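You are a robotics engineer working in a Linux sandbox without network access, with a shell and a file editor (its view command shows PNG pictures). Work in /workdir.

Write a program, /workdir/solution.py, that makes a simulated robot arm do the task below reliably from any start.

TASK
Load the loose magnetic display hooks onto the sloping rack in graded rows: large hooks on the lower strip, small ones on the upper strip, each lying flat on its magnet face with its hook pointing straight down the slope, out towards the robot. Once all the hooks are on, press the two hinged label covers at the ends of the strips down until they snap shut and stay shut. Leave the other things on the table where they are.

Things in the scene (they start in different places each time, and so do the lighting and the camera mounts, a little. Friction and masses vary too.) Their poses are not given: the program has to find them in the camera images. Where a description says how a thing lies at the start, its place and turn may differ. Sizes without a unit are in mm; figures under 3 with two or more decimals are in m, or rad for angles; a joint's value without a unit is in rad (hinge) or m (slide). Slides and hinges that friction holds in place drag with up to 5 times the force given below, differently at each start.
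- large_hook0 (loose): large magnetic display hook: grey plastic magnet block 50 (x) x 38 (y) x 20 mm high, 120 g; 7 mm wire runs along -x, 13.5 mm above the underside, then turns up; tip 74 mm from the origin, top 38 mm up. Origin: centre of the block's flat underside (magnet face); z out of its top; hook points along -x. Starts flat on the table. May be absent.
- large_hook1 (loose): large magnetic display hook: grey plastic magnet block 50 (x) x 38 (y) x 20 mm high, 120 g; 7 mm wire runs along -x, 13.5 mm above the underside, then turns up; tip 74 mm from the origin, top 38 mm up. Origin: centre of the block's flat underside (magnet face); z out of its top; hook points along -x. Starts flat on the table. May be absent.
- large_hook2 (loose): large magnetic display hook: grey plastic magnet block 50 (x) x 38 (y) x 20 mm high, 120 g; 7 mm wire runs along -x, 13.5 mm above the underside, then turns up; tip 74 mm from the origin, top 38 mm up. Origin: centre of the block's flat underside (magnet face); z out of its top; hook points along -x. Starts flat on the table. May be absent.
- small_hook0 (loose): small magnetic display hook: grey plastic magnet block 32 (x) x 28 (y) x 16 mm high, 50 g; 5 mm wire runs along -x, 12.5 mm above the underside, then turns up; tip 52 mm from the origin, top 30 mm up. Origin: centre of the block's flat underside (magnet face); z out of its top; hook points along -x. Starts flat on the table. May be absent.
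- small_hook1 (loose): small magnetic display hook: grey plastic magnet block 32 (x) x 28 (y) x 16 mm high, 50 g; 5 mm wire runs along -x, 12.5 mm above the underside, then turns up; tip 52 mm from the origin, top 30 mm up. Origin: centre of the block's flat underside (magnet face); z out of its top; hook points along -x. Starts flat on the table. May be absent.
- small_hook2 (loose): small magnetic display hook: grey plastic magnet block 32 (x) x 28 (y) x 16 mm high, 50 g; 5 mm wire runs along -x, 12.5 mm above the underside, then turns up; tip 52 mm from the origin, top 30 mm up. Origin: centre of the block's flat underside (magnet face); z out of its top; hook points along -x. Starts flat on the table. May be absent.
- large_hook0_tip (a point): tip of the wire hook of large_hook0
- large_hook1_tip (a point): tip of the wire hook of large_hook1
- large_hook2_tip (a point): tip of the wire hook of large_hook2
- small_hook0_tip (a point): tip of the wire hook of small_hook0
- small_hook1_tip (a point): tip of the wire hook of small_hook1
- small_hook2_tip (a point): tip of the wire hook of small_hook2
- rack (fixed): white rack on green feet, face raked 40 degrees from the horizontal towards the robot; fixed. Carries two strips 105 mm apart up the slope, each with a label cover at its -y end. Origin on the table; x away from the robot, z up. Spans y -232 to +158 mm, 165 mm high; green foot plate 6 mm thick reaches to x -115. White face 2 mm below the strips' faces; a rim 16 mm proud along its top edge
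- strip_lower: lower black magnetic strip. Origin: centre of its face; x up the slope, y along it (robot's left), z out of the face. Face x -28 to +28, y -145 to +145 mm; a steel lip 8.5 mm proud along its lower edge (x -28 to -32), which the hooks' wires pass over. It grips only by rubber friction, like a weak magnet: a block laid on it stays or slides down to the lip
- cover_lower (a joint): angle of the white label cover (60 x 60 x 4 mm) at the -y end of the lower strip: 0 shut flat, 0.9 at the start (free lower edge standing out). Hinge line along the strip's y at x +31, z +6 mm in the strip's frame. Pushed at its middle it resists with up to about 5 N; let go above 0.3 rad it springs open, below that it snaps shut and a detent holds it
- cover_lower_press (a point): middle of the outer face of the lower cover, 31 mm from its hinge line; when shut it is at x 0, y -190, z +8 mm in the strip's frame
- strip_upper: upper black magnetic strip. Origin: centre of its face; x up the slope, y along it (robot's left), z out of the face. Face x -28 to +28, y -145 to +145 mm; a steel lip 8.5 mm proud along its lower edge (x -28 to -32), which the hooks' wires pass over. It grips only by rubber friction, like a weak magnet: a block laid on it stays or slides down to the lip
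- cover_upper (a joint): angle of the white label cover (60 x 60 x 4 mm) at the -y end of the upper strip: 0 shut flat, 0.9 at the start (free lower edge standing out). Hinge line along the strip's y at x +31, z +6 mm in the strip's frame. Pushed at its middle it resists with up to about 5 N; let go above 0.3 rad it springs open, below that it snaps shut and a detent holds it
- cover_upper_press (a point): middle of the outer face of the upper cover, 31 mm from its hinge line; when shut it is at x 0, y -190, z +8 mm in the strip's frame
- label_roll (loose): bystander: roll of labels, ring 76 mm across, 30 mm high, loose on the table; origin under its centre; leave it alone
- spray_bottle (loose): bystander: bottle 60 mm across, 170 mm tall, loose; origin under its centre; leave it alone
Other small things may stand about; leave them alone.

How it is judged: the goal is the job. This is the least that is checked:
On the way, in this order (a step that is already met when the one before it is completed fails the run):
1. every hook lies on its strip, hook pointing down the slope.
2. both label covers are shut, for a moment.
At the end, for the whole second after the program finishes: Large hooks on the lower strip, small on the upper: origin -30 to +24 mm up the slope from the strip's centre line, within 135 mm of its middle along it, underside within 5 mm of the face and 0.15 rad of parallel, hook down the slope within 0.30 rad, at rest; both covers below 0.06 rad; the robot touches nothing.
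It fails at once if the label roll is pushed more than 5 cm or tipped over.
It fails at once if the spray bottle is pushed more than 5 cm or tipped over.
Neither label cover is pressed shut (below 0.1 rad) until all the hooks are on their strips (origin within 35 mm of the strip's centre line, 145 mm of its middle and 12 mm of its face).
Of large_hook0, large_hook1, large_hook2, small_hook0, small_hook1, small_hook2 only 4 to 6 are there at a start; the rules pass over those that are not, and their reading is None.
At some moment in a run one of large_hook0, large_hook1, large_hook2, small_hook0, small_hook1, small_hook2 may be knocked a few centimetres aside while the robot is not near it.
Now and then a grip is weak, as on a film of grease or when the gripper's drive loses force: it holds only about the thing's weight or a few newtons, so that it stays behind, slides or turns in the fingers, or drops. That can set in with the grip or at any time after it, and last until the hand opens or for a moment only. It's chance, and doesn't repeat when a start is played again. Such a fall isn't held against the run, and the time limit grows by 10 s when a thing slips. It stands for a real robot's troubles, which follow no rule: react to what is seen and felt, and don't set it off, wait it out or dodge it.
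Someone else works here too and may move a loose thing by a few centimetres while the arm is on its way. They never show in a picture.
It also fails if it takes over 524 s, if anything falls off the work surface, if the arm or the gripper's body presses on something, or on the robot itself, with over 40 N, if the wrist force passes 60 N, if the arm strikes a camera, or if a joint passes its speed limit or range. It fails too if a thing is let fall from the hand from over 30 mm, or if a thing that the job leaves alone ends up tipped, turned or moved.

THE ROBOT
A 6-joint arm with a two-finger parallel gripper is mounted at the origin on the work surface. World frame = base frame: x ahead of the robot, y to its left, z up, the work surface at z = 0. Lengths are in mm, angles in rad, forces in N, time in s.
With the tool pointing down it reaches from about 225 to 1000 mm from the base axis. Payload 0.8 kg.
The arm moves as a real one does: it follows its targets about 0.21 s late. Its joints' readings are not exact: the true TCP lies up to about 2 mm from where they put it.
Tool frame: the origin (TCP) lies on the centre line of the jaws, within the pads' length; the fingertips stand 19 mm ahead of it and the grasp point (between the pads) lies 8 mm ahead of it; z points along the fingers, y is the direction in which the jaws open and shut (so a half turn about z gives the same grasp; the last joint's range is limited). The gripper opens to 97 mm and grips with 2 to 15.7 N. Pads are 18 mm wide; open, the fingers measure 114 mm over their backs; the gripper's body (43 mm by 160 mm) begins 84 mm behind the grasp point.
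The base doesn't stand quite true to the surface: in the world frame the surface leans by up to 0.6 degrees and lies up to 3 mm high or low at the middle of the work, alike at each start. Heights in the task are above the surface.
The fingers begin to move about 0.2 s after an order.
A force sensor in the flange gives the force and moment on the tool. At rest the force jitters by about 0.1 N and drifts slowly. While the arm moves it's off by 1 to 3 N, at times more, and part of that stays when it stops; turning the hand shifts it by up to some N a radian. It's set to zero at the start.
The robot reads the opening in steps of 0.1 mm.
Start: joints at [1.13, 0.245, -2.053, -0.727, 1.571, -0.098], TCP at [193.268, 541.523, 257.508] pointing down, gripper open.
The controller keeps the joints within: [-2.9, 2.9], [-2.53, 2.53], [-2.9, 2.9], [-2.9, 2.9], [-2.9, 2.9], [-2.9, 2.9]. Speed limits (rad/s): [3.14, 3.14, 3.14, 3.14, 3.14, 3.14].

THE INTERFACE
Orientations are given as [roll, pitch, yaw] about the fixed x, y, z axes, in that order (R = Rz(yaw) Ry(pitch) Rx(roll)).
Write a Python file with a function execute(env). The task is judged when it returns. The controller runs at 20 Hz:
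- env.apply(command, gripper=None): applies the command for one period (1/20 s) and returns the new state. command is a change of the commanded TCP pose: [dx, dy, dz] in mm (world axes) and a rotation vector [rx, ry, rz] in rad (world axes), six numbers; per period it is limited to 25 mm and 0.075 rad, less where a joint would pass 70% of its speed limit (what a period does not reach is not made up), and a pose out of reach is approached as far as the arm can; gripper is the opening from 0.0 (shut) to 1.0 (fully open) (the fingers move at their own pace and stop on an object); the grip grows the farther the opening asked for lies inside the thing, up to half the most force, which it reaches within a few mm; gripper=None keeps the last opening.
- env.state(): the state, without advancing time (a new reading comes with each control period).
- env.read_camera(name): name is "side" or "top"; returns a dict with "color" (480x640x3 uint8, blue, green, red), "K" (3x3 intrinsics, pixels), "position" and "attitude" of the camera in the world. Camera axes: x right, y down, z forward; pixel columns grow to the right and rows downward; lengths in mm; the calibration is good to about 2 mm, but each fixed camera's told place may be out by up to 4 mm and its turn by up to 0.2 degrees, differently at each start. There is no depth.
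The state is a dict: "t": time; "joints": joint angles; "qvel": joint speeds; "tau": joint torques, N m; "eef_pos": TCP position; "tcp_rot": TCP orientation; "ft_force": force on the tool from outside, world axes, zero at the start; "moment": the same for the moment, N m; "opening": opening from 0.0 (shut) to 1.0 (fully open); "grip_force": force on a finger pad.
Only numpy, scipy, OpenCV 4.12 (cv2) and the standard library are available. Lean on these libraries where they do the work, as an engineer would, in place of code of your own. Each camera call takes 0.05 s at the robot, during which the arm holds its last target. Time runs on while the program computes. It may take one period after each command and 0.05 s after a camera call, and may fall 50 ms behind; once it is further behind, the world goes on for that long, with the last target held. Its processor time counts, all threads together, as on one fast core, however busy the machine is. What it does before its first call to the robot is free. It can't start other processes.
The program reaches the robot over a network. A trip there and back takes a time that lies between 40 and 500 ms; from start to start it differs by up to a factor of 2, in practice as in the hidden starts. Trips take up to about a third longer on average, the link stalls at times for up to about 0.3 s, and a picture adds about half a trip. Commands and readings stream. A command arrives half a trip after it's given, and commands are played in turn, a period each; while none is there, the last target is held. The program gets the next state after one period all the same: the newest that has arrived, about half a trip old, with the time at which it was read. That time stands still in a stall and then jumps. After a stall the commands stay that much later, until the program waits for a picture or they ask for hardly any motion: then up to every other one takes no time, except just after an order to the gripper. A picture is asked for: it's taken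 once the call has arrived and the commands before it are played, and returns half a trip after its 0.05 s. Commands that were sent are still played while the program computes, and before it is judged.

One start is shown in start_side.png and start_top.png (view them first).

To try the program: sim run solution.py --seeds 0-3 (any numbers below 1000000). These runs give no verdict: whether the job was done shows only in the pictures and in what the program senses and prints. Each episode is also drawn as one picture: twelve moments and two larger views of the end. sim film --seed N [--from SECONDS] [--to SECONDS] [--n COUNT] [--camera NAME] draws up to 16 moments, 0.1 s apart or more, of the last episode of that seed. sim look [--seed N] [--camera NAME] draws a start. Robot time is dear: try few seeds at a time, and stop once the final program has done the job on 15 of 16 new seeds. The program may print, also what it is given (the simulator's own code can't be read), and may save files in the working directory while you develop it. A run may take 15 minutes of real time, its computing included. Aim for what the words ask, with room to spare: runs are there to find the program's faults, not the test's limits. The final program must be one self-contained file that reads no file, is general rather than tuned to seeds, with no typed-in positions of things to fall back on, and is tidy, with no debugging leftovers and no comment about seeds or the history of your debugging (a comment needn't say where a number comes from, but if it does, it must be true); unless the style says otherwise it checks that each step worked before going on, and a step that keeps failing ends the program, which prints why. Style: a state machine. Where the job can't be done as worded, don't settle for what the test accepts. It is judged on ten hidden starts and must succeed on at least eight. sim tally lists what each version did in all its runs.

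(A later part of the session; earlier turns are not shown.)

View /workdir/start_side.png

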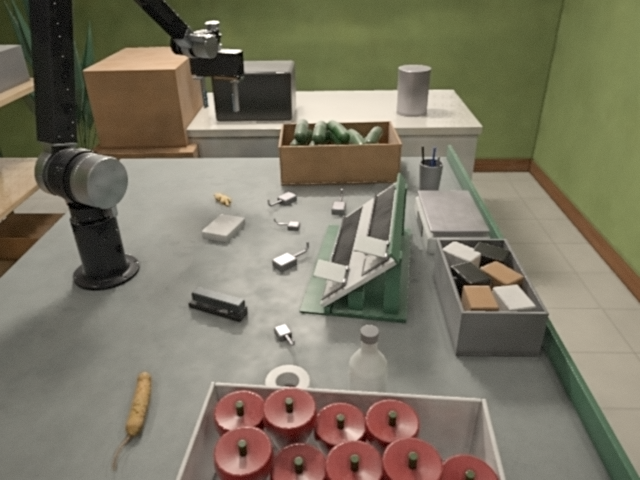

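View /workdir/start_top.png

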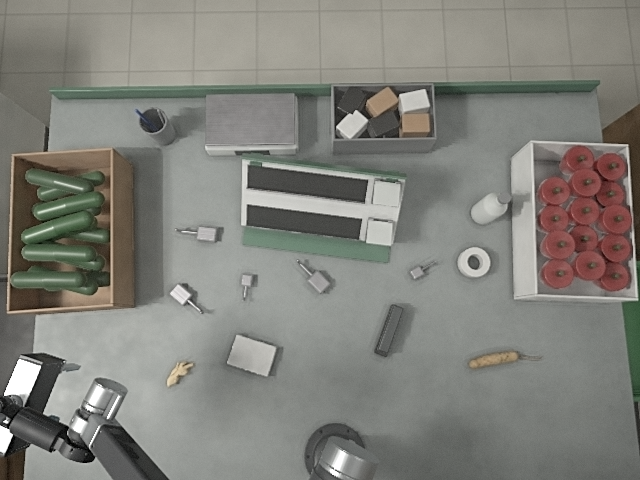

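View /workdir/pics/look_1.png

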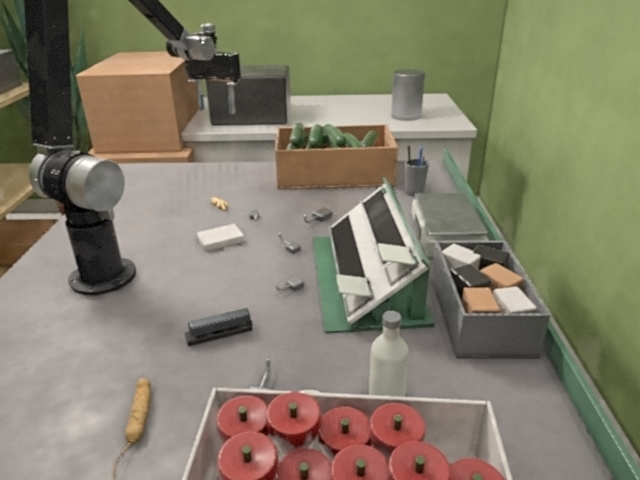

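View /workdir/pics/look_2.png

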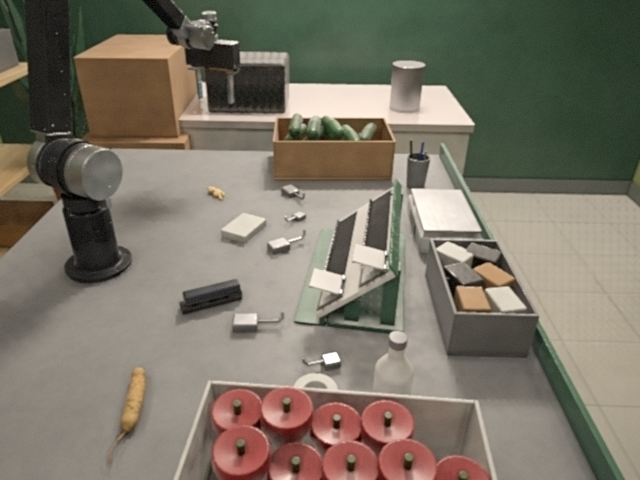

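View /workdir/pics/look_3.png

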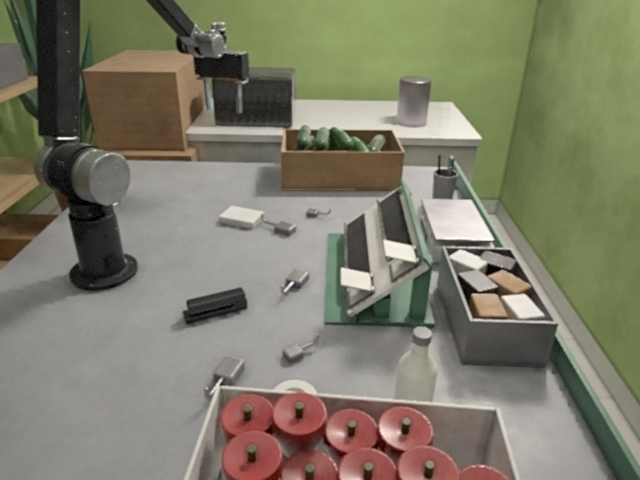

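```bash
cd /workdir; mkdir -p data; cat > cap.py <<'E'
import numpy as np, pickle, os, time
def execute(env):
    s=env.state()
    d={'s':s}
    for n in ('top','side'):
        d[n]=[env.read_camera(n) for _ in range(3)]
    d['s2']=env.state()
    print(s, d['s2']['t'])
    for n in ('top','side'):
        print({k:v for k,v in d[n][0].items() if k!='color'})
    k=int(d['top'][0]['color'].sum())
    pickle.dump(d,open('/workdir/data/cap_%d_%d.pkl'%(time.time()*1000,k),'wb'))
E
time sim run cap.py --seeds 0-3; ls data pics
```

```text
seed 0: ran (6.64 s)
  peaks (forces smoothed over 0.04 s; joint_speed as a share of its limit): {'wrist_N': 0.02, 'joint_speed': 0.0}
  printed:
    {'t': 0.0, 'joints': array([ 1.12958969,  0.24579529, -2.05319114, -0.72615603,  1.57079296,
           -0.0984104 ]), 'qvel': array([ 0.00030569, -0.00031541, -0.00097538, -0.00030826, -0.00040358,
           -0.00036561]), 'tau': array([ 1.02773991e-01, -1.84992890e+01,  1.00322684e+01, -1.49769338e+00,
            3.43529332e-03,  3.00696627e-03]), 'eef_pos': array([193.08015937, 541.1074681 , 256.74532061]), 'tcp_rot': array([-3.14139615e+00,  2.02456535e-03,  1.22800030e+00]), 'ft_force': array([0., 0., 0.]), 'moment': array([-8.50271696e-05, -1.19635944e-03,  7.23690267e-04]), 'grip_force': 0.0, 'opening': 0.9995443247721624} 5.0583
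    {'K': array([[491.25788912,   0.        , 328.76556495],
           [  0.        , 491.25788912, 243.75538864],
           [  0.        ,   0.        ,   1.        ]]), 'position': array([ 291.47987571,    5.39949652, 1235.09554511]), 'attitude': array([-2.96318443, -0.00390053, -1.5766991 ])}
    {'K': array([[511.23007186,   0.        , 311.76683259],
           [  0.        , 511.23007186, 230.42586586],
           [  0.        ,   0.        ,   1.        ]]), 'position': array([  530.68883705, -1003.2800557 ,   648.38945725]), 'attitude': array([-2.06021285, -0.0166518 ,  0.04171134])}
seed 1: ran (4.46 s)
  peaks (forces smoothed over 0.04 s; joint_speed as a share of its limit): {'wrist_N': 0.02, 'joint_speed': 0.0}
  printed:
    {'t': 0.0, 'joints': array([ 1.12959457,  0.24579976, -2.05319794, -0.72616088,  1.57079434,
           -0.09839751]), 'qvel': array([-2.91362642e-04,  1.05468790e-04, -8.48041867e-04,  1.51434242e-05,
            1.25783154e-03,  3.87729390e-04]), 'tau': array([ 1.04418593e-01, -1.85092339e+01,  1.00360220e+01, -1.49656711e+00,
            1.18158205e-02,  7.03579208e-03]), 'eef_pos': array([193.0763545 , 541.10655628, 256.74040587]), 'tcp_rot': array([-3.14139418e+00,  2.03081403e-03,  1.22799228e+00]), 'ft_force': array([0., 0., 0.]), 'moment': array([0.01386649, 0.00924379, 0.00522504]), 'grip_force': 0.0, 'opening': 0.9995443247721624} 2.9833
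    {'K': array([[491.25788912,   0.        , 328.76556495],
           [  0.        , 491.25788912, 243.75538864],
           [  0.        ,   0.        ,   1.        ]]), 'position': array([ 276.29703453,   15.26262152, 1257.62251288]), 'attitude': array([-2.95485579e+00,  1.16757121e-03, -1.59072348e+00])}
    {'K': array([[511.23007186,   0.        , 311.76683259],
           [  0.        , 511.23007186, 230.42586586],
           [  0.        ,   0.        ,   1.        ]]), 'position': array([ 530.1054584 , -988.71469232,  662.53454234]), 'attitude': array([-2.07350716,  0.01729012,  0.02580055])}
seed 2: ran (4.33 s)
  peaks (forces smoothed over 0.04 s; joint_speed as a share of its limit): {'wrist_N': 0.02, 'joint_speed': 0.0}
  printed:
    {'t': 0.0, 'joints': array([ 1.12960113,  0.24579992, -2.05319481, -0.72615648,  1.57078903,
           -0.0983936 ]), 'qvel': array([-0.00039903, -0.00043359,  0.00043828,  0.00036259,  0.00083948,
           -0.00100047]), 'tau': array([ 1.02801235e-01, -1.85159189e+01,  1.00319720e+01, -1.49784457e+00,
            4.12344703e-03, -5.48957114e-03]), 'eef_pos': array([193.07398721, 541.10794142, 256.7410815 ]), 'tcp_rot': array([-3.14139932e+00,  2.03275789e-03,  1.22799493e+00]), 'ft_force': array([0., 0., 0.]), 'moment': array([-0.00021287,  0.0020145 ,  0.00151912]), 'grip_force': 0.0, 'opening': 0.9995443247721624} 2.8833
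    {'K': array([[491.25788912,   0.        , 328.76556495],
           [  0.        , 491.25788912, 243.75538864],
           [  0.        ,   0.        ,   1.        ]]), 'position': array([ 285.95258041,   33.18061867, 1260.72564015]), 'attitude': array([-2.96069577, -0.0301512 , -1.55625166])}
    {'K': array([[511.23007186,   0.        , 311.76683259],
           [  0.        , 511.23007186, 230.42586586],
           [  0.        ,   0.        ,   1.        ]]), 'position': array([ 525.68322729, -985.97242123,  683.90300027]), 'attitude': array([-2.09994493, -0.01834064,  0.03211087])}
seed 3: ran (4.3 s)
  peaks (forces smoothed over 0.04 s; joint_speed as a share of its limit): {'wrist_N': 0.02, 'joint_speed': 0.0}
  printed:
    {'t': 0.0, 'joints': array([ 1.1295964 ,  0.24579905, -2.05319967, -0.72615704,  1.57080089,
           -0.09840008]), 'qvel': array([-5.41216826e-04,  3.84654360e-04, -1.62776700e-05,  5.34455050e-04,
            1.45765756e-04, -7.97713373e-04]), 'tau': array([ 9.64537396e-02, -1.85271505e+01,  1.00302635e+01, -1.48933615e+00,
            7.70222153e-03, -1.11418930e-03]), 'eef_pos': array([193.07355999, 541.10604436, 256.73946223]), 'tcp_rot': array([-3.14138717e+00,  2.03501182e-03,  1.22799668e+00]), 'ft_force': array([0., 0., 0.]), 'moment': array([-0.01091631,  0.0017098 ,  0.00832178]), 'grip_force': 0.0, 'opening': 0.9995443247721624} 2.8417
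    {'K': array([[491.25788912,   0.        , 328.76556495],
           [  0.        , 491.25788912, 243.75538864],
           [  0.        ,   0.        ,   1.        ]]), 'position': array([ 299.20574184,   16.26066707, 1262.18027508]), 'attitude': array([-2.98964448,  0.00581027, -1.54762996])}
    {'K': array([[511.23007186,   0.        , 311.76683259],
           [  0.        , 511.23007186, 230.42586586],
           [  0.        ,   0.        ,   1.        ]]), 'position': array([ 510.28217878, -981.34362822,  647.96153936]), 'attitude': array([-2.0639864 , -0.01527065,  0.03661145])}
4 run
data:
cap_1799221541260_101968800.pkl
cap_1799221541296_113277019.pkl
cap_1799221541323_115901806.pkl
cap_1799221542720_120797929.pkl

pics:
look_1.png
look_2.png
look_3.png

real	0m6.259s
user	0m0.025s
sys	0m0.007s
```

```bash
cd /workdir; sim run cap.py --seeds 4-15 | grep seed; cat > ld.py <<'E'
import pickle,glob,cv2,numpy as np
def caps(): return [pickle.load(open(f,'rb')) for f in sorted(glob.glob('/workdir/data/cap_*.pkl'))]
E
python3 -c "
from ld import *
C=caps()
for j in range(4):
  ims=[cv2.resize(c['top'][0]['color'][110:410,110:560],None,fx=2,fy=2,interpolation=cv2.INTER_CUBIC) for c in C[4*j:4*j+4]]
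  cv2.imwrite('pics/m%d.png'%j,np.vstack([np.hstack(ims[:2]),np.hstack(ims[2:])]))
for c in C:
  a,b=[c['top'][i]['color'].astype(float) for i in (0,1)]
  print((a-b).std(), a.mean(), b.mean(), c['s2']['t'])
"
```

View /workdir/pics/m0.png

View /workdir/pics/m1.png

View /workdir/pics/m2.png

View /workdir/pics/m3.png

```text
seed 4: ran (6.49 s)
seed 5: ran (4.77 s)
seed 6: ran (6.14 s)
seed 7: ran (6.65 s)
seed 8: ran (5.96 s)
seed 9: ran (5.68 s)
seed 10: ran (5.59 s)
seed 11: ran (4.63 s)
seed 12: ran (5.29 s)
seed 13: ran (4.44 s)
seed 14: ran (5.9 s)
seed 15: ran (5.2 s)
2.8594366579608774 110.64322916666667 110.64303602430556 2.8833
2.6996627474463315 122.91343207465277 122.91558702256944 2.8417
2.52035538148299 125.76150824652778 125.765615234375 2.9833
2.4871558550291453 131.07414171006945 131.07704752604167 5.0583
2.808632327474919 112.52647026909722 112.52927083333333 3.2667
3.0041463901084167 103.91857313368055 103.92449110243055 4.6
2.708043188959717 120.65631618923611 120.658935546875 4.9083
2.6082384598005013 129.97187174479166 129.96731770833333 5.1083
2.5789444515017657 127.56417860243056 127.5647927517361 3.15
3.25759620100471 100.31015950520833 100.31337673611111 4.4417
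2.8688456517879524 108.88423611111111 108.887724609375 4.0833
2.540576774733922 125.7329275173611 125.73496636284722 4.1583
2.7872833620877158 111.8569216579861 111.86109157986111 2.975
2.601863770540687 128.80250651041666 128.80238389756946 3.8167
2.435985694070229 133.71361436631943 133.70940104166667 3.6417
3.0557212941834515 107.0828537326389 107.08632269965278 4.375
```

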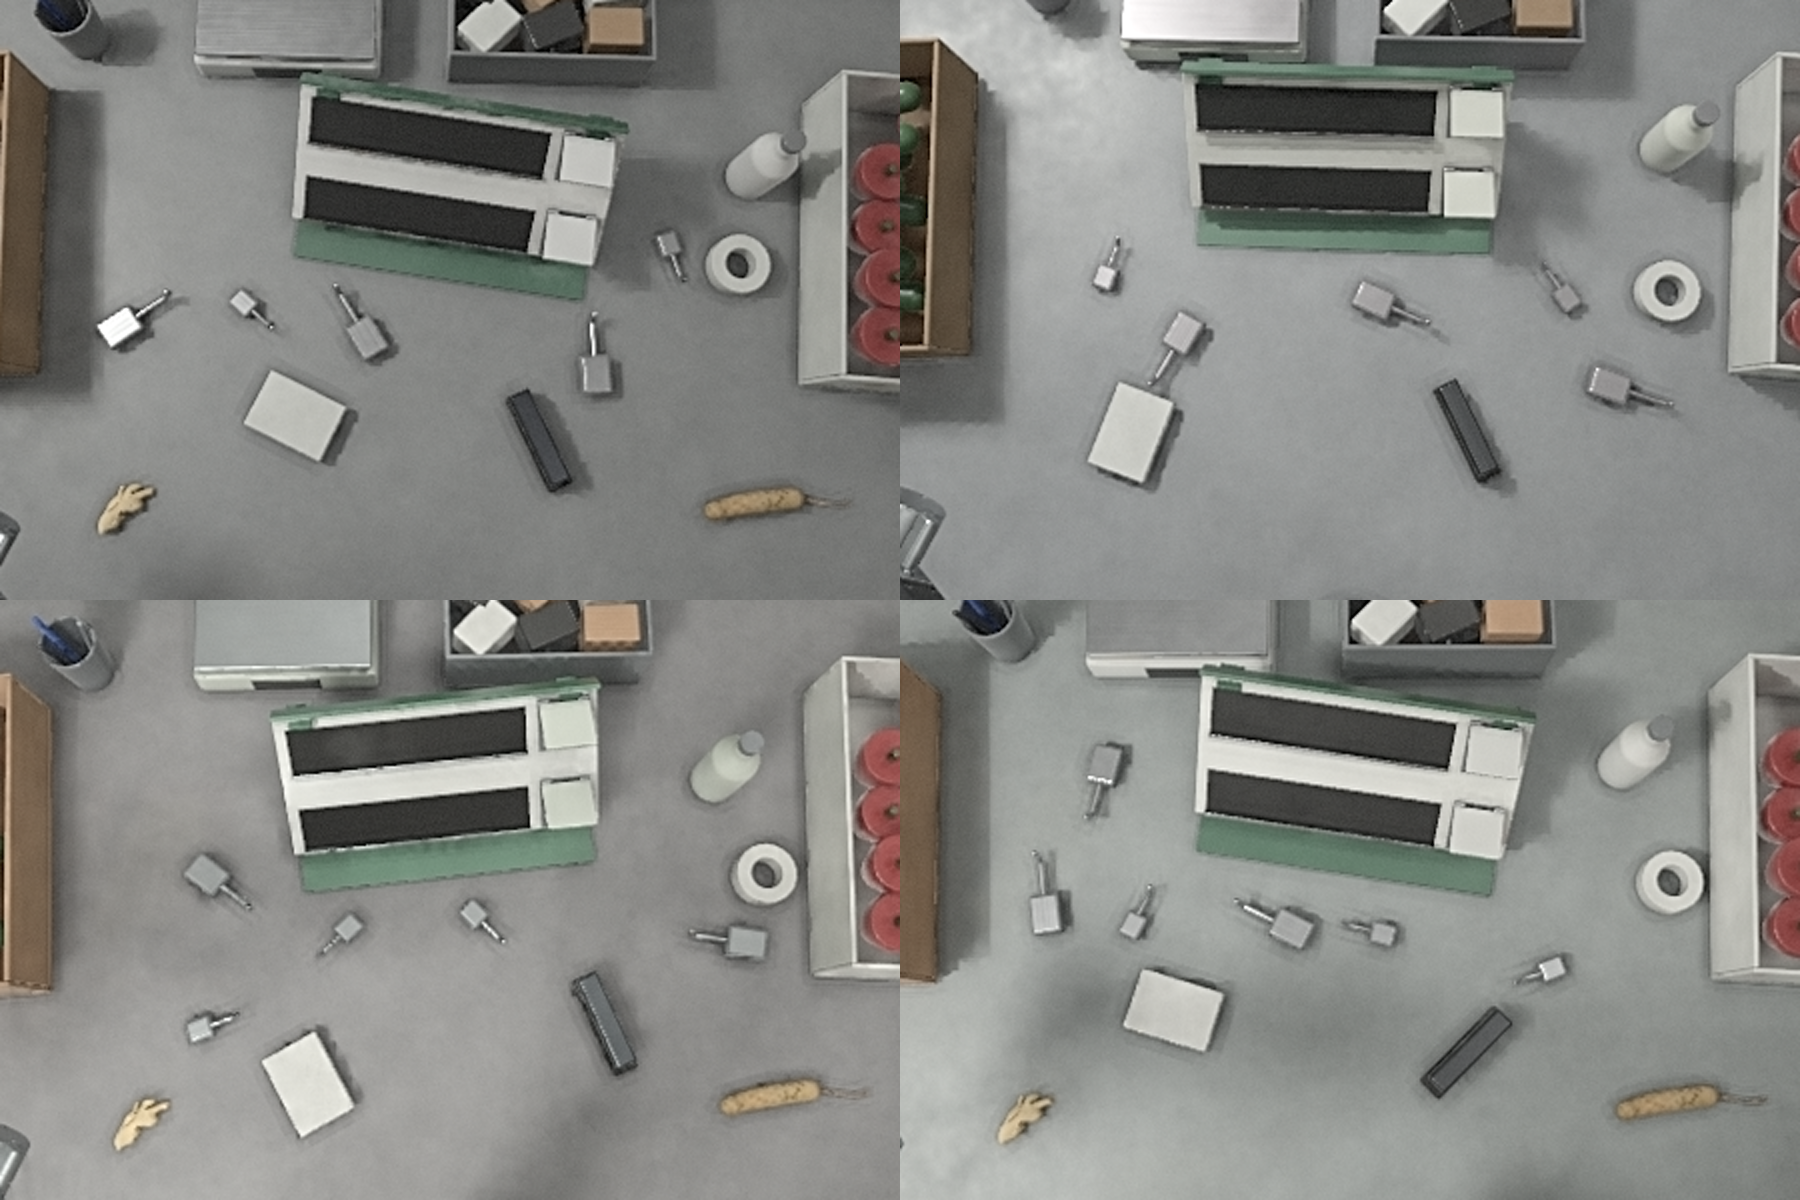

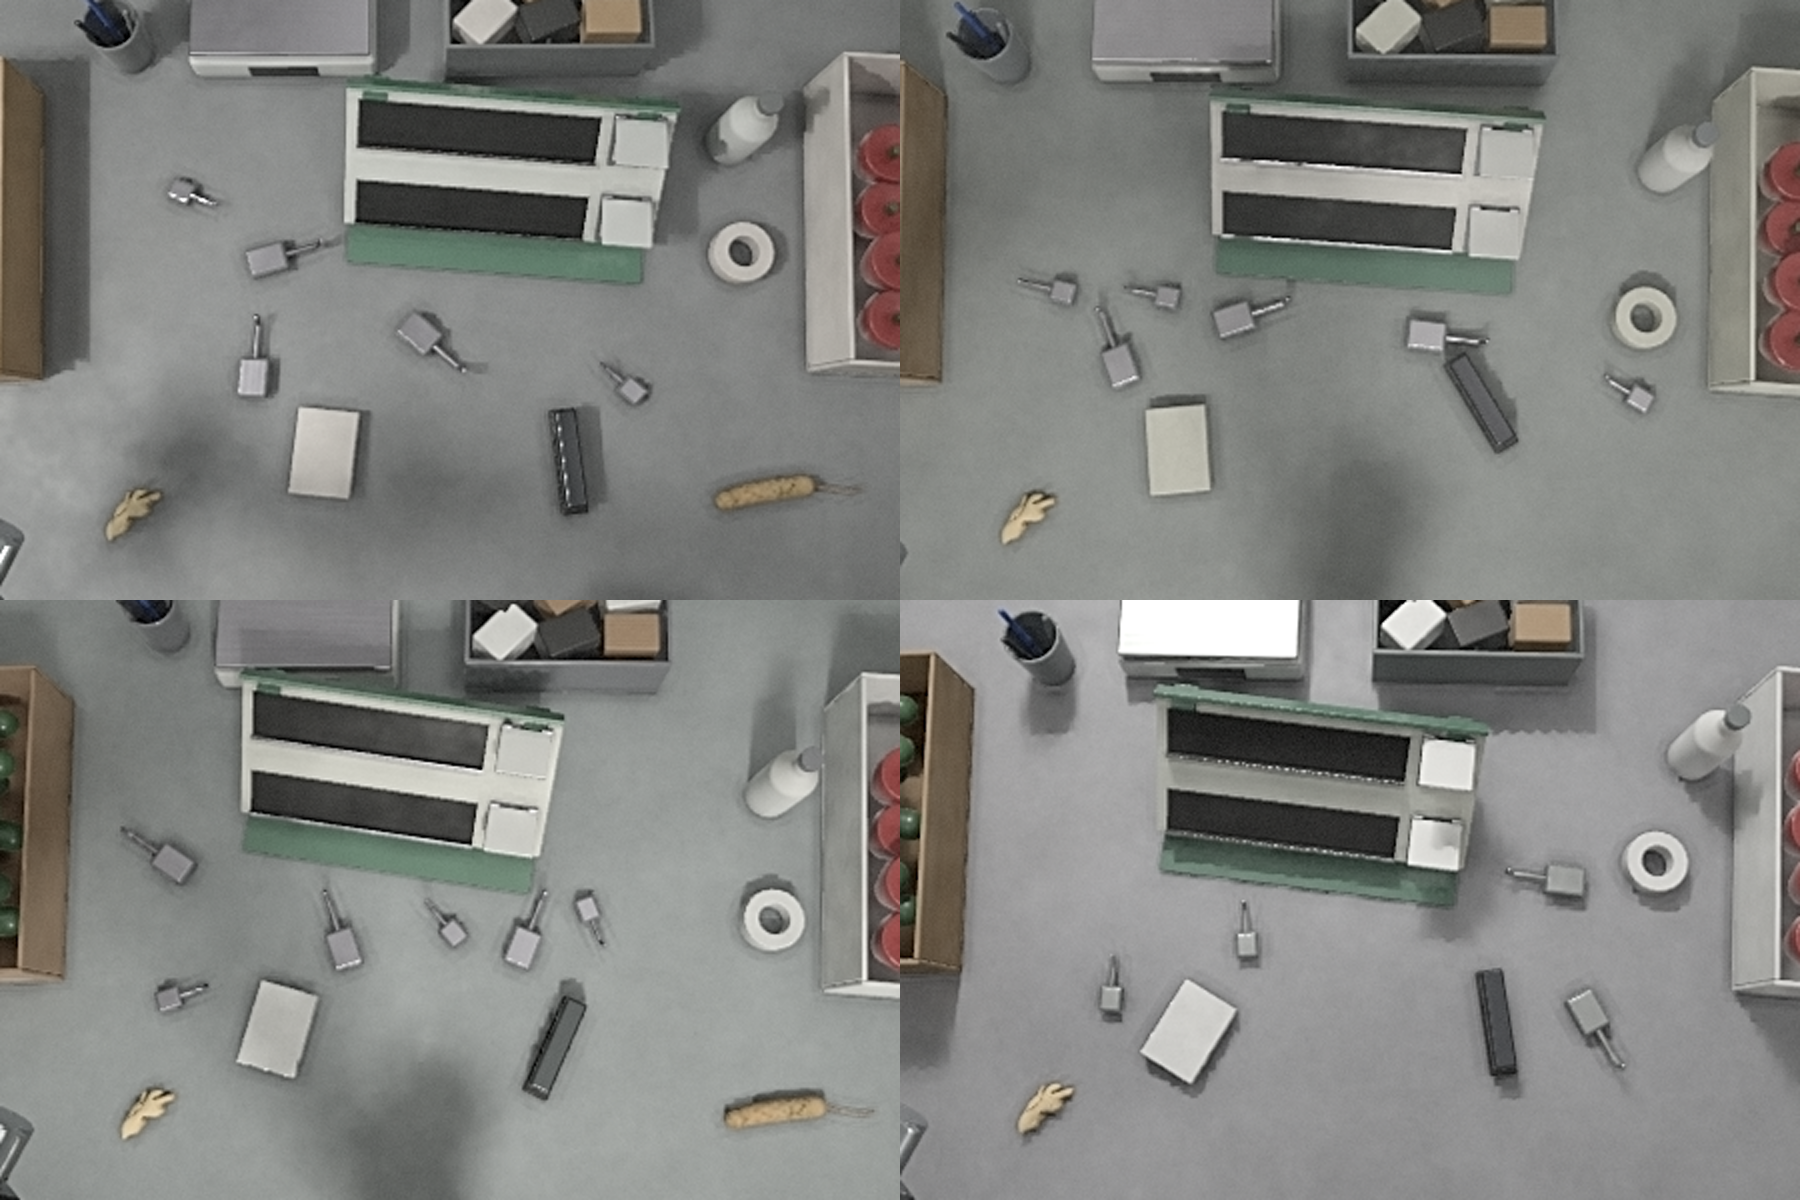

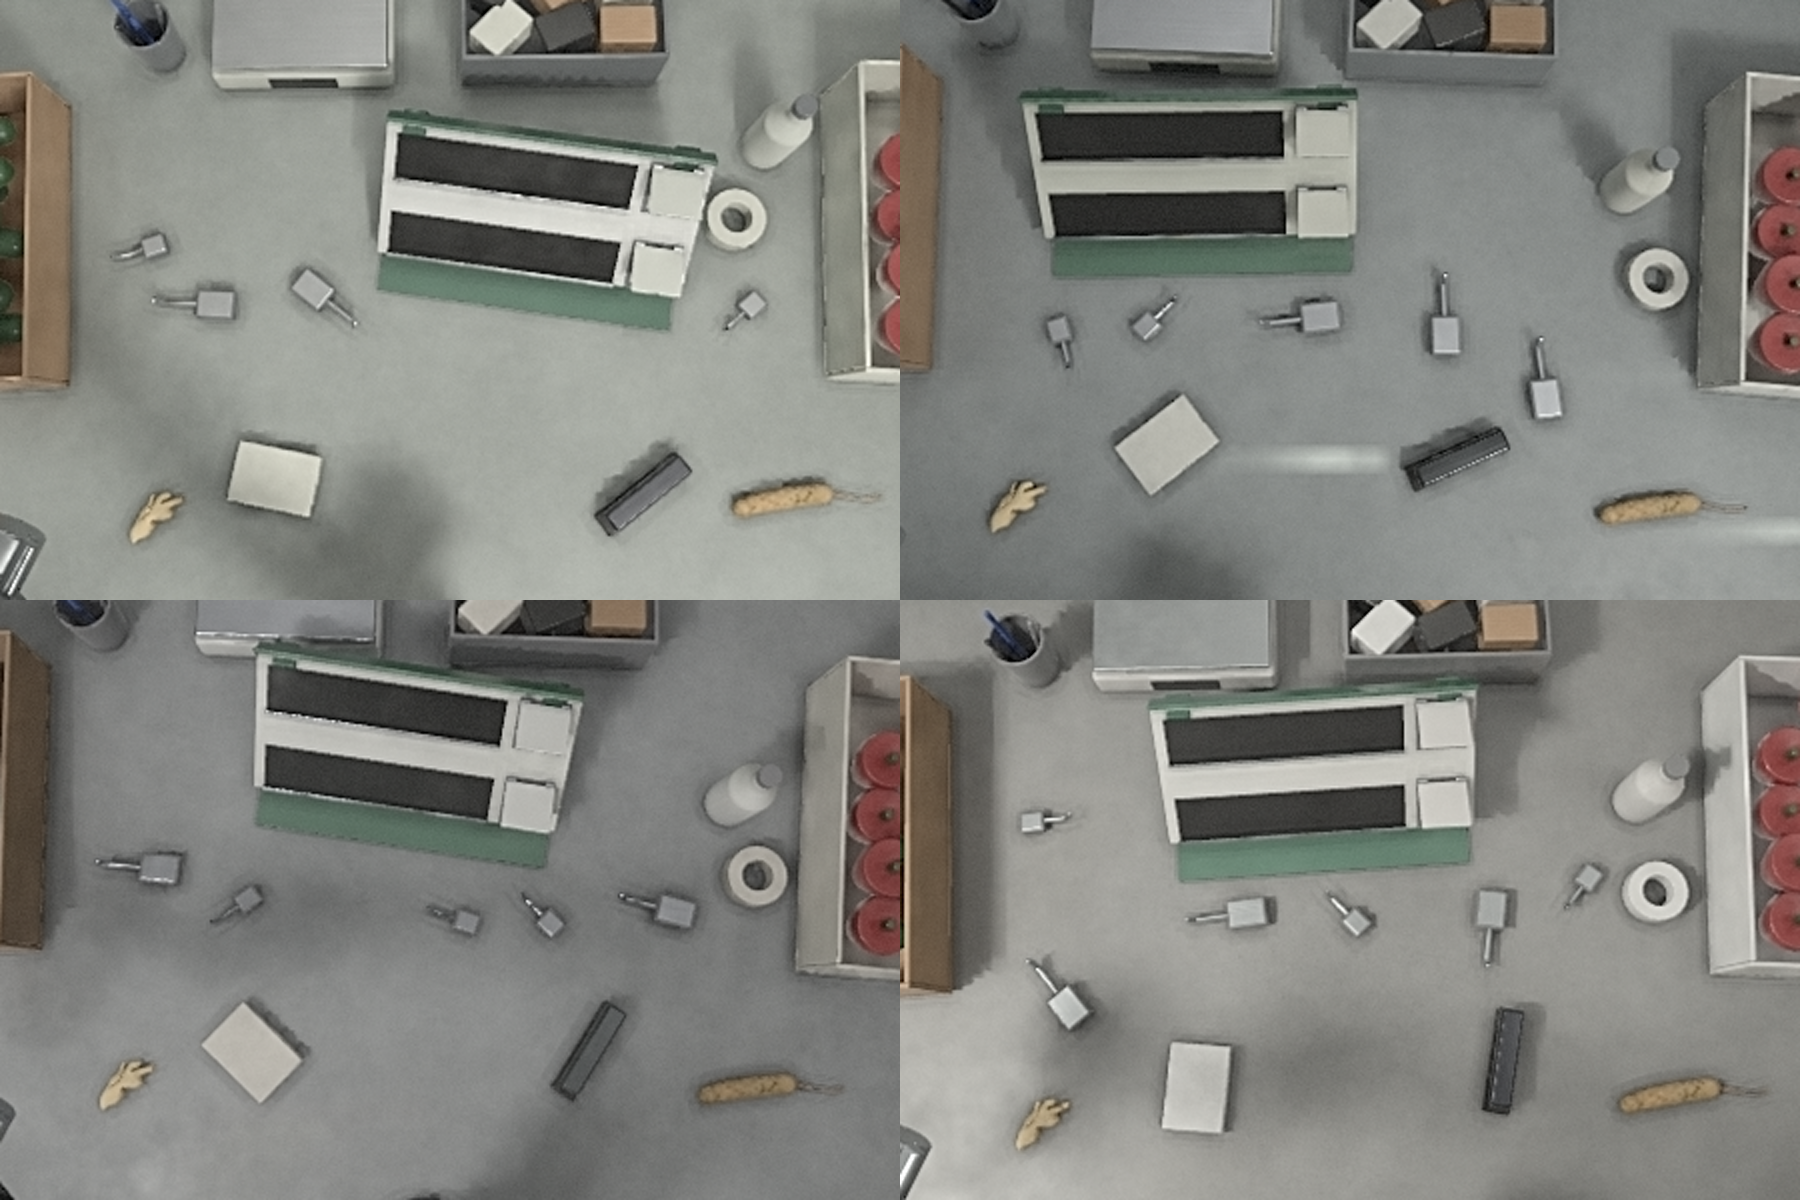

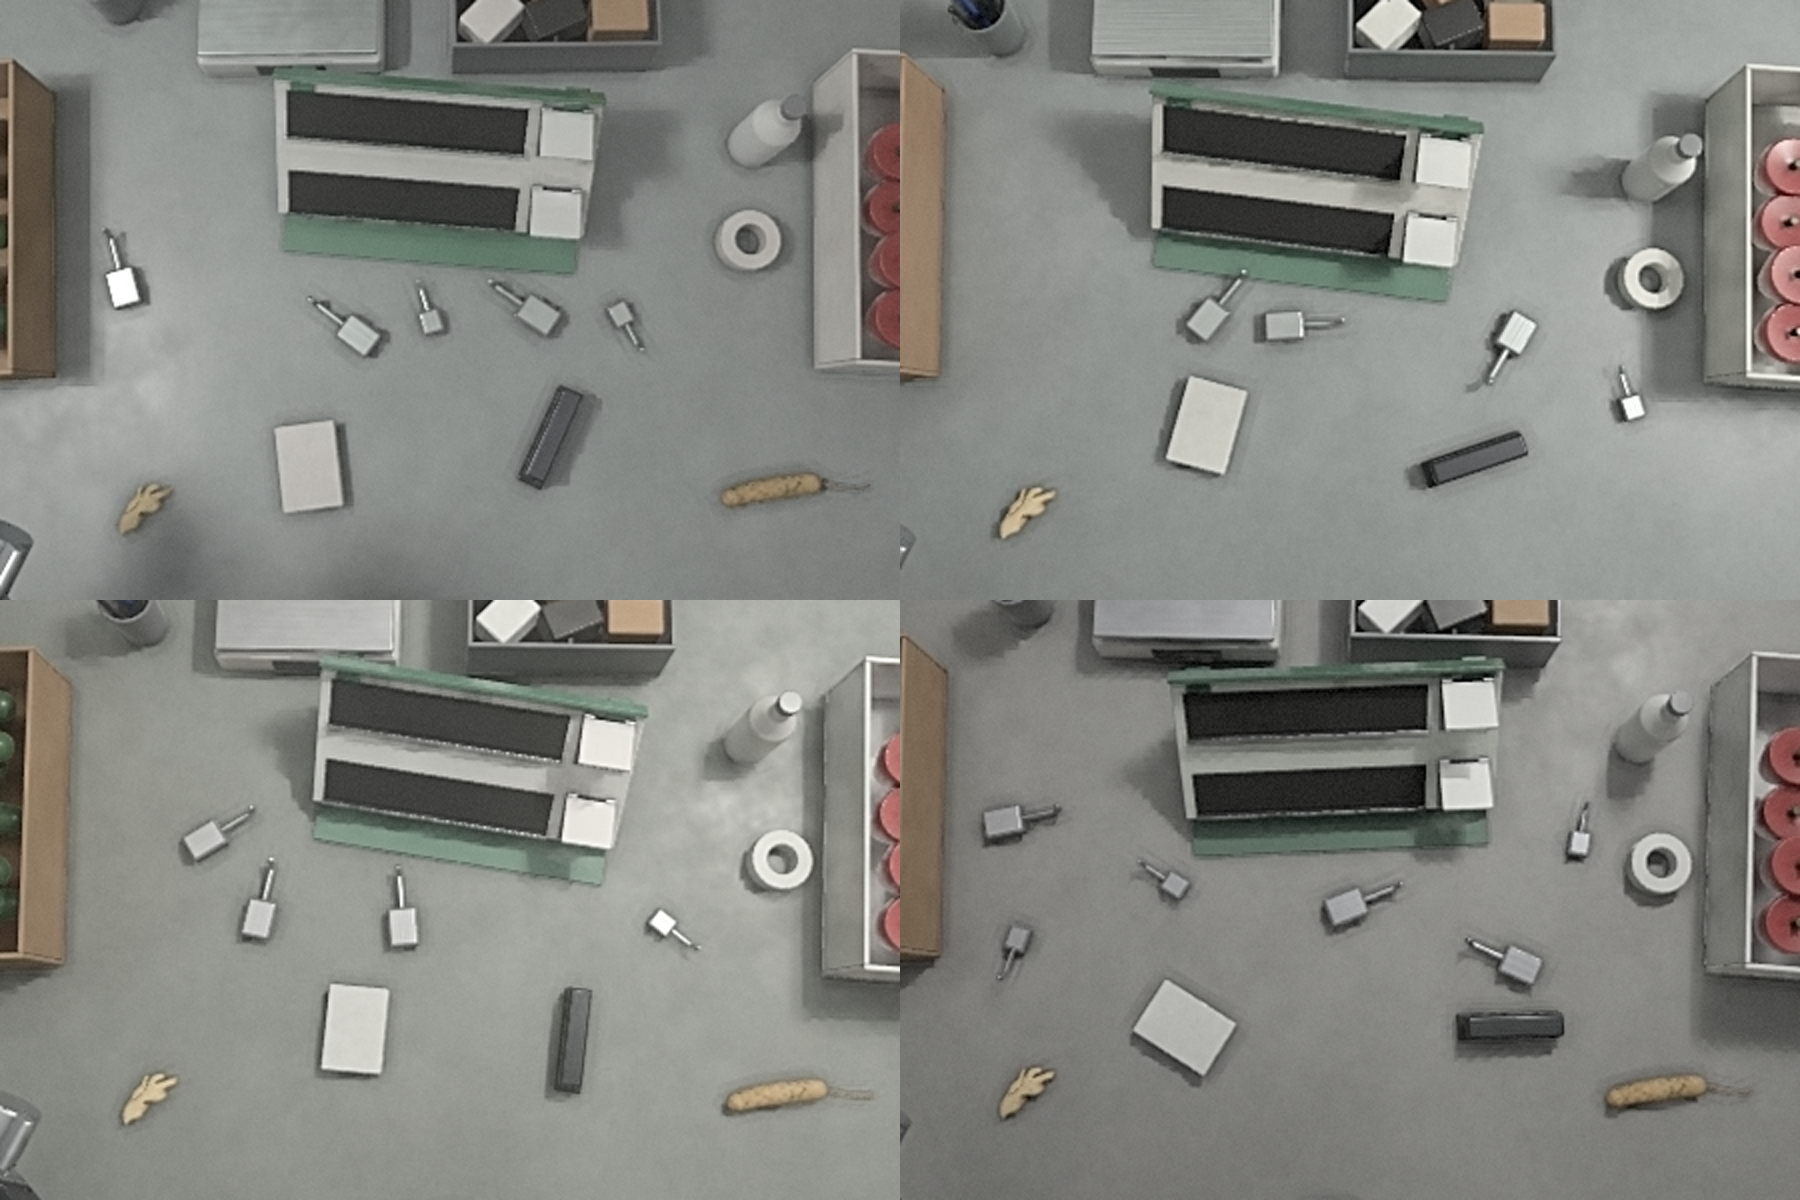

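```bash
cd /workdir; python3 -c "
from ld import *
C=caps()
m=lambda c,n:np.mean([f['color'] for f in c[n]],0).astype(np.uint8)
a=cv2.resize(m(C[3],'top')[140:310,220:430],None,fx=7,fy=7,interpolation=cv2.INTER_CUBIC)
cv2.imwrite('pics/z.png',a)
a=np.hstack([cv2.resize(m(C[i],'side')[160:350,260:450],None,fx=5,fy=5,interpolation=cv2.INTER_CUBIC) for i in (3,2)])
cv2.imwrite('pics/z2.png',a)
for i in (3,5,8):
  im=m(C[i],'top').astype(float); g=im[...,1]-im[...,2]
  xs=np.arange(60,590,20); ys=[]
  for x in xs:
    p=g[60:110,x-3:x+4].mean(1); d=np.diff(p); k=d.argmax(); w=np.clip(d[k-2:k+3],0,None); ys.append(60+(w*np.arange(k-2,k+3)).sum()/w.sum())
  print(np.round(ys-np.polyval(np.polyfit(xs,ys,1),xs),1))
"
```

View /workdir/pics/z.png

View /workdir/pics/z2.png

```text
Traceback (most recent call last):
  File "<string>", line 13, in <module>
    p=g[60:110,x-3:x+4].mean(1); d=np.diff(p); k=d.argmax(); w=np.clip(d[k-2:k+3],0,None); ys.append(60+(w*np.arange(k-2,k+3)).sum()/w.sum())
                                                                                                         ~^~~~~~~~~~~~~~~~~~~
ValueError: operands could not be broadcast together with shapes (3,) (5,)
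```

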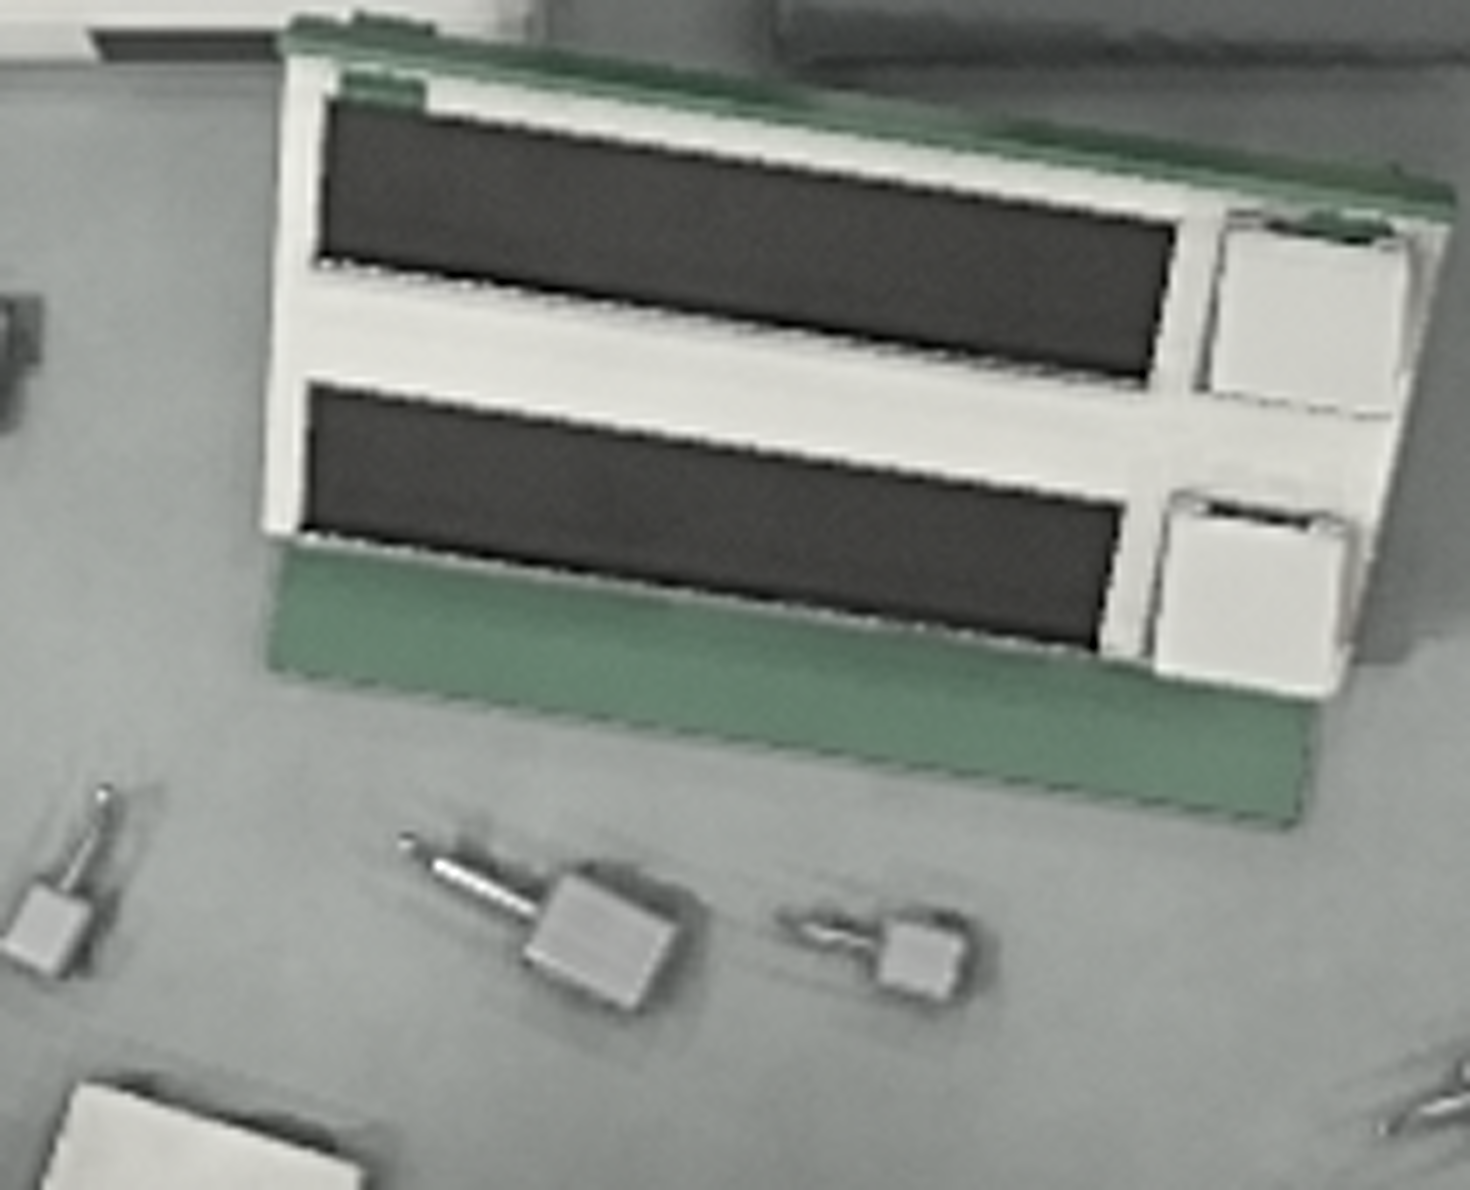

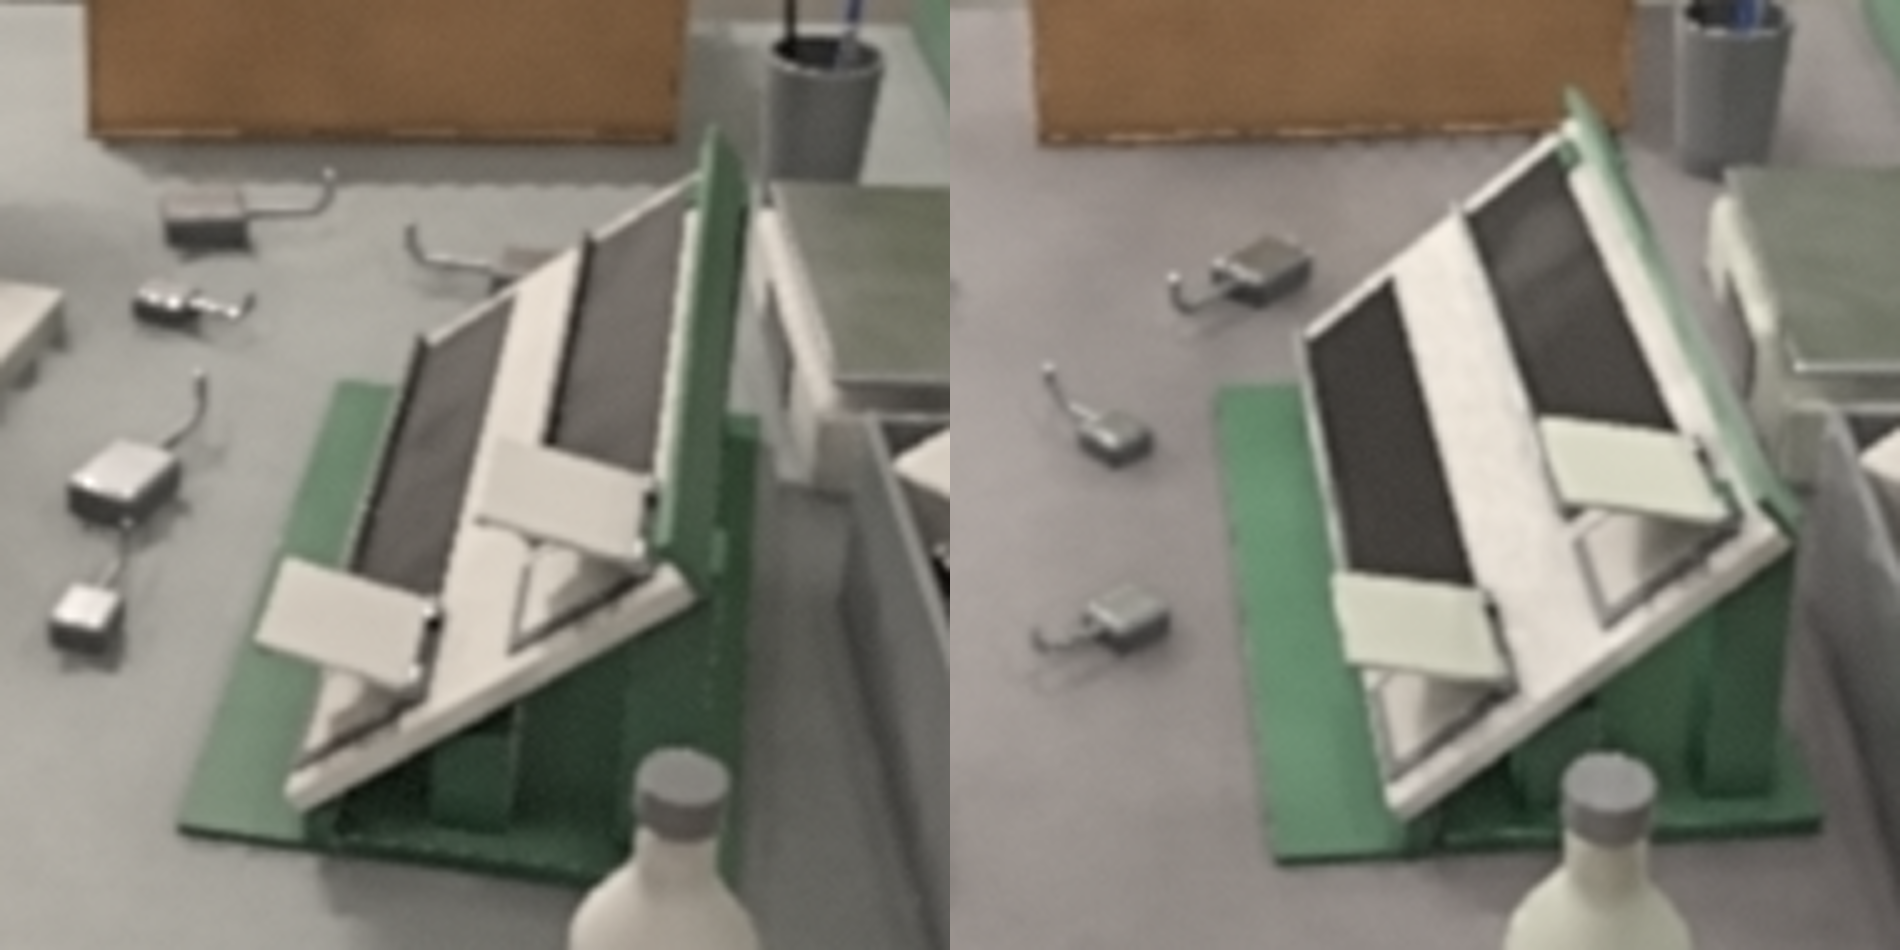

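```bash
cd /workdir; cat > per.py <<'E'
import cv2, numpy as np
from scipy import ndimage, optimize
from scipy.spatial.transform import Rotation as Rot
RAKE=np.radians(40)
class View:
    def __init__(s,frames):
        f=frames[0]
        s.bgr=np.mean([g['color'] for g in frames],0).astype(np.float32)
        s.grey=s.bgr.mean(2); s.K=np.array(f['K']); s.pos=np.array(f['position'],float); s.R=Rot.from_euler('xyz',f['attitude']).as_matrix()
    def project(s,P):
        q=(np.asarray(P)-s.pos)@s.R@s.K.T
        return q[...,:2]/q[...,2:]
    def onplane(s,uv,z):
        d=np.c_[uv,np.ones(len(uv))]@np.linalg.inv(s.K).T@s.R.T
        return s.pos+d*((z-s.pos[2])/d[:,2:])
def sample(img,uv):
    return ndimage.map_coordinates(img,[uv[...,1],uv[...,0]],order=1,mode='nearest')
def frame(p):
    return Rot.from_euler('ZY',[p[3],-RAKE]).as_matrix(),np.array(p[:3])
def coarse(top):
    m=(cv2.GaussianBlur(top.grey,(0,0),1)<0.62*np.median(top.grey)).astype(np.uint8)
    m&=(top.bgr[...,1]-top.bgr[...,2]<14)
    m=cv2.morphologyEx(m,cv2.MORPH_OPEN,np.ones((5,5),np.uint8))
    out=[]
    for c in cv2.findContours(m,cv2.RETR_EXTERNAL,cv2.CHAIN_APPROX_NONE)[0]:
        P=top.onplane(c[:,0].astype(float),85)[:,:2].astype(np.float32)
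        ctr,(a,b),ang=cv2.minAreaRect(P)
        if 260<max(a,b)<320 and 30<min(a,b)<70: out.append((np.array(ctr),a,b))
    out.sort(key=lambda o:np.hypot(*o[0]))
    return out
def edges():
    P=[];N=[]
    for o in (0,105):
        for y in np.linspace(-135,95,24): P.append((o+28,y,0));N.append((1,0,0))
        for x in np.linspace(-18,20,8):
            for sg in(-1,1): P.append((o+x,145*sg,0));N.append((0,sg,0))
    return np.array(P,float),np.array(N,float)
def fit(views,p,free):
    P,N=edges(); p=np.array(p,float)
    for rng in (7,3,2):
        obs=[]
        R,t=frame(p)
        for v in views:
            uv=v.project(P@R.T+t); tg=v.project((P+np.cross(N,[0,0,1]))@R.T+t)-uv
            n=np.c_[tg[:,1],-tg[:,0]]; n/=np.linalg.norm(n,axis=1)[:,None]
            n*=np.sign(((v.project((P+N)@R.T+t)-uv)*n).sum(1))[:,None]
            s=np.arange(-rng,rng+.01,.1)
            pr=sample(v.grey,uv[:,None]+s[:,None]*n[:,None])
            g=ndimage.gaussian_filter1d(pr,7,axis=1,order=1,mode='nearest')*10
            k=g.argmax(1); ok=g.max(1)>10
            obs.append((v,uv+s[k][:,None]*n,n,ok))
        def res(q):
            pp=p.copy();pp[free]=q;R,t=frame(pp)
            return np.concatenate([((v.project(P@R.T+t)-u)*n).sum(1)[ok] for v,u,n,ok in obs])
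        r=optimize.least_squares(res,p[free],loss='soft_l1',f_scale=.4,x_scale='jac'); p[free]=r.x
    return p,np.median(abs(r.fun)),len(r.fun)
if __name__=='__main__':
    from ld import caps
    np.set_printoptions(precision=2,suppress=True,linewidth=200)
    for c in caps():
        T,S=View(c['top']),View(c['side'])
        o=coarse(T)
        if len(o)!=2: print(o);continue
        d=o[1][0]-o[0][0]
        # yaw start from line
        p=[*o[0][0],50,0]
        best=min((fit([T],[*(T.onplane(T.project([[*o[0][0],85]]),50)[0]),y],[0,1,3]) for y in(-.15,-.07,0,.07,.15)),key=lambda r:r[1]/r[2]**2)
        a=fit([T],best[0],[0,1,2,3]); b=fit([T,S],best[0],[0,1,2,3])
        t=fit([T],[*b[0][:2],50,b[0][3]],[0,1,3]); s=fit([S],[*b[0][:2],50,b[0][3]],[0,1,3])
        print(a[0],'%.2f'%a[1],b[0],'%.2f'%b[1],b[2],s[0]-t[0])
E
python3 per.py
```

```text
[578.58  26.65  50.56  -0.14] 0.10 [575.19  27.07  58.87  -0.14] 0.50 147 [-5.05  5.68  0.    0.  ]
[(array([571.5,  58. ]), 278.8238830566406, 63.95853805541992), (array([678.77,  61.16]), 298.36114501953125, 65.1155014038086), (array([1111.67, -620.09]), 54.04585647583008, 297.464599609375)]
[571.04  39.61  45.79   0.09] 0.10 [573.2   39.68  43.89   0.09] 0.41 145 [  3.65 -10.97   0.     0.  ]
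[583.4   19.42  49.47  -0.16] 0.10 [579.92  19.62  58.37  -0.17] 0.50 146 [-5.15  2.61  0.    0.  ]
[572.25 -39.56  46.48  -0.09] 0.10 [569.99 -39.16  53.75  -0.08] 0.10 144 [-0.13  8.78  0.    0.  ]
[]
[(array([576.29, 114.56]), 276.7768249511719, 50.79402542114258)]
[558.11  97.44  48.29  -0.1 ] 0.10 [555.25  97.04  55.46  -0.1 ] 0.32 144 [-2.98  5.89  0.    0.  ]
[531.48 -59.29  48.39  -0.15] 0.10 [531.93 -59.49  49.08  -0.14] 0.30 143 [ 3.59 10.72  0.   -0.  ]
[567.35 205.28  49.98   0.04] 0.09 [566.49 205.24  49.23   0.04] 0.44 145 [-2.43 -5.83  0.    0.  ]
[591.54  75.06  48.5   -0.12] 0.10 [587.99  74.44  58.87  -0.12] 0.22 144 [-2.03 15.77  0.    0.  ]
[587.58  63.66  48.62   0.04] 0.10 [580.27  64.79  61.24   0.01] 1.03 133 [-9.96  4.39  0.    0.01]
[586.82  55.64  51.73  -0.09] 0.10 [582.88  56.31  60.02  -0.11] 0.77 146 [-6.03  6.8   0.   -0.  ]
[564.8   78.87  47.14  -0.12] 0.10 [559.49  78.92  61.5   -0.13] 0.83 144 [-7.78  4.05  0.    0.01]
[583.22  28.51  50.2   -0.15] 0.11 [582.08  28.69  52.22  -0.15] 0.22 145 [-2.18 -0.79  0.   -0.  ]
[]
```

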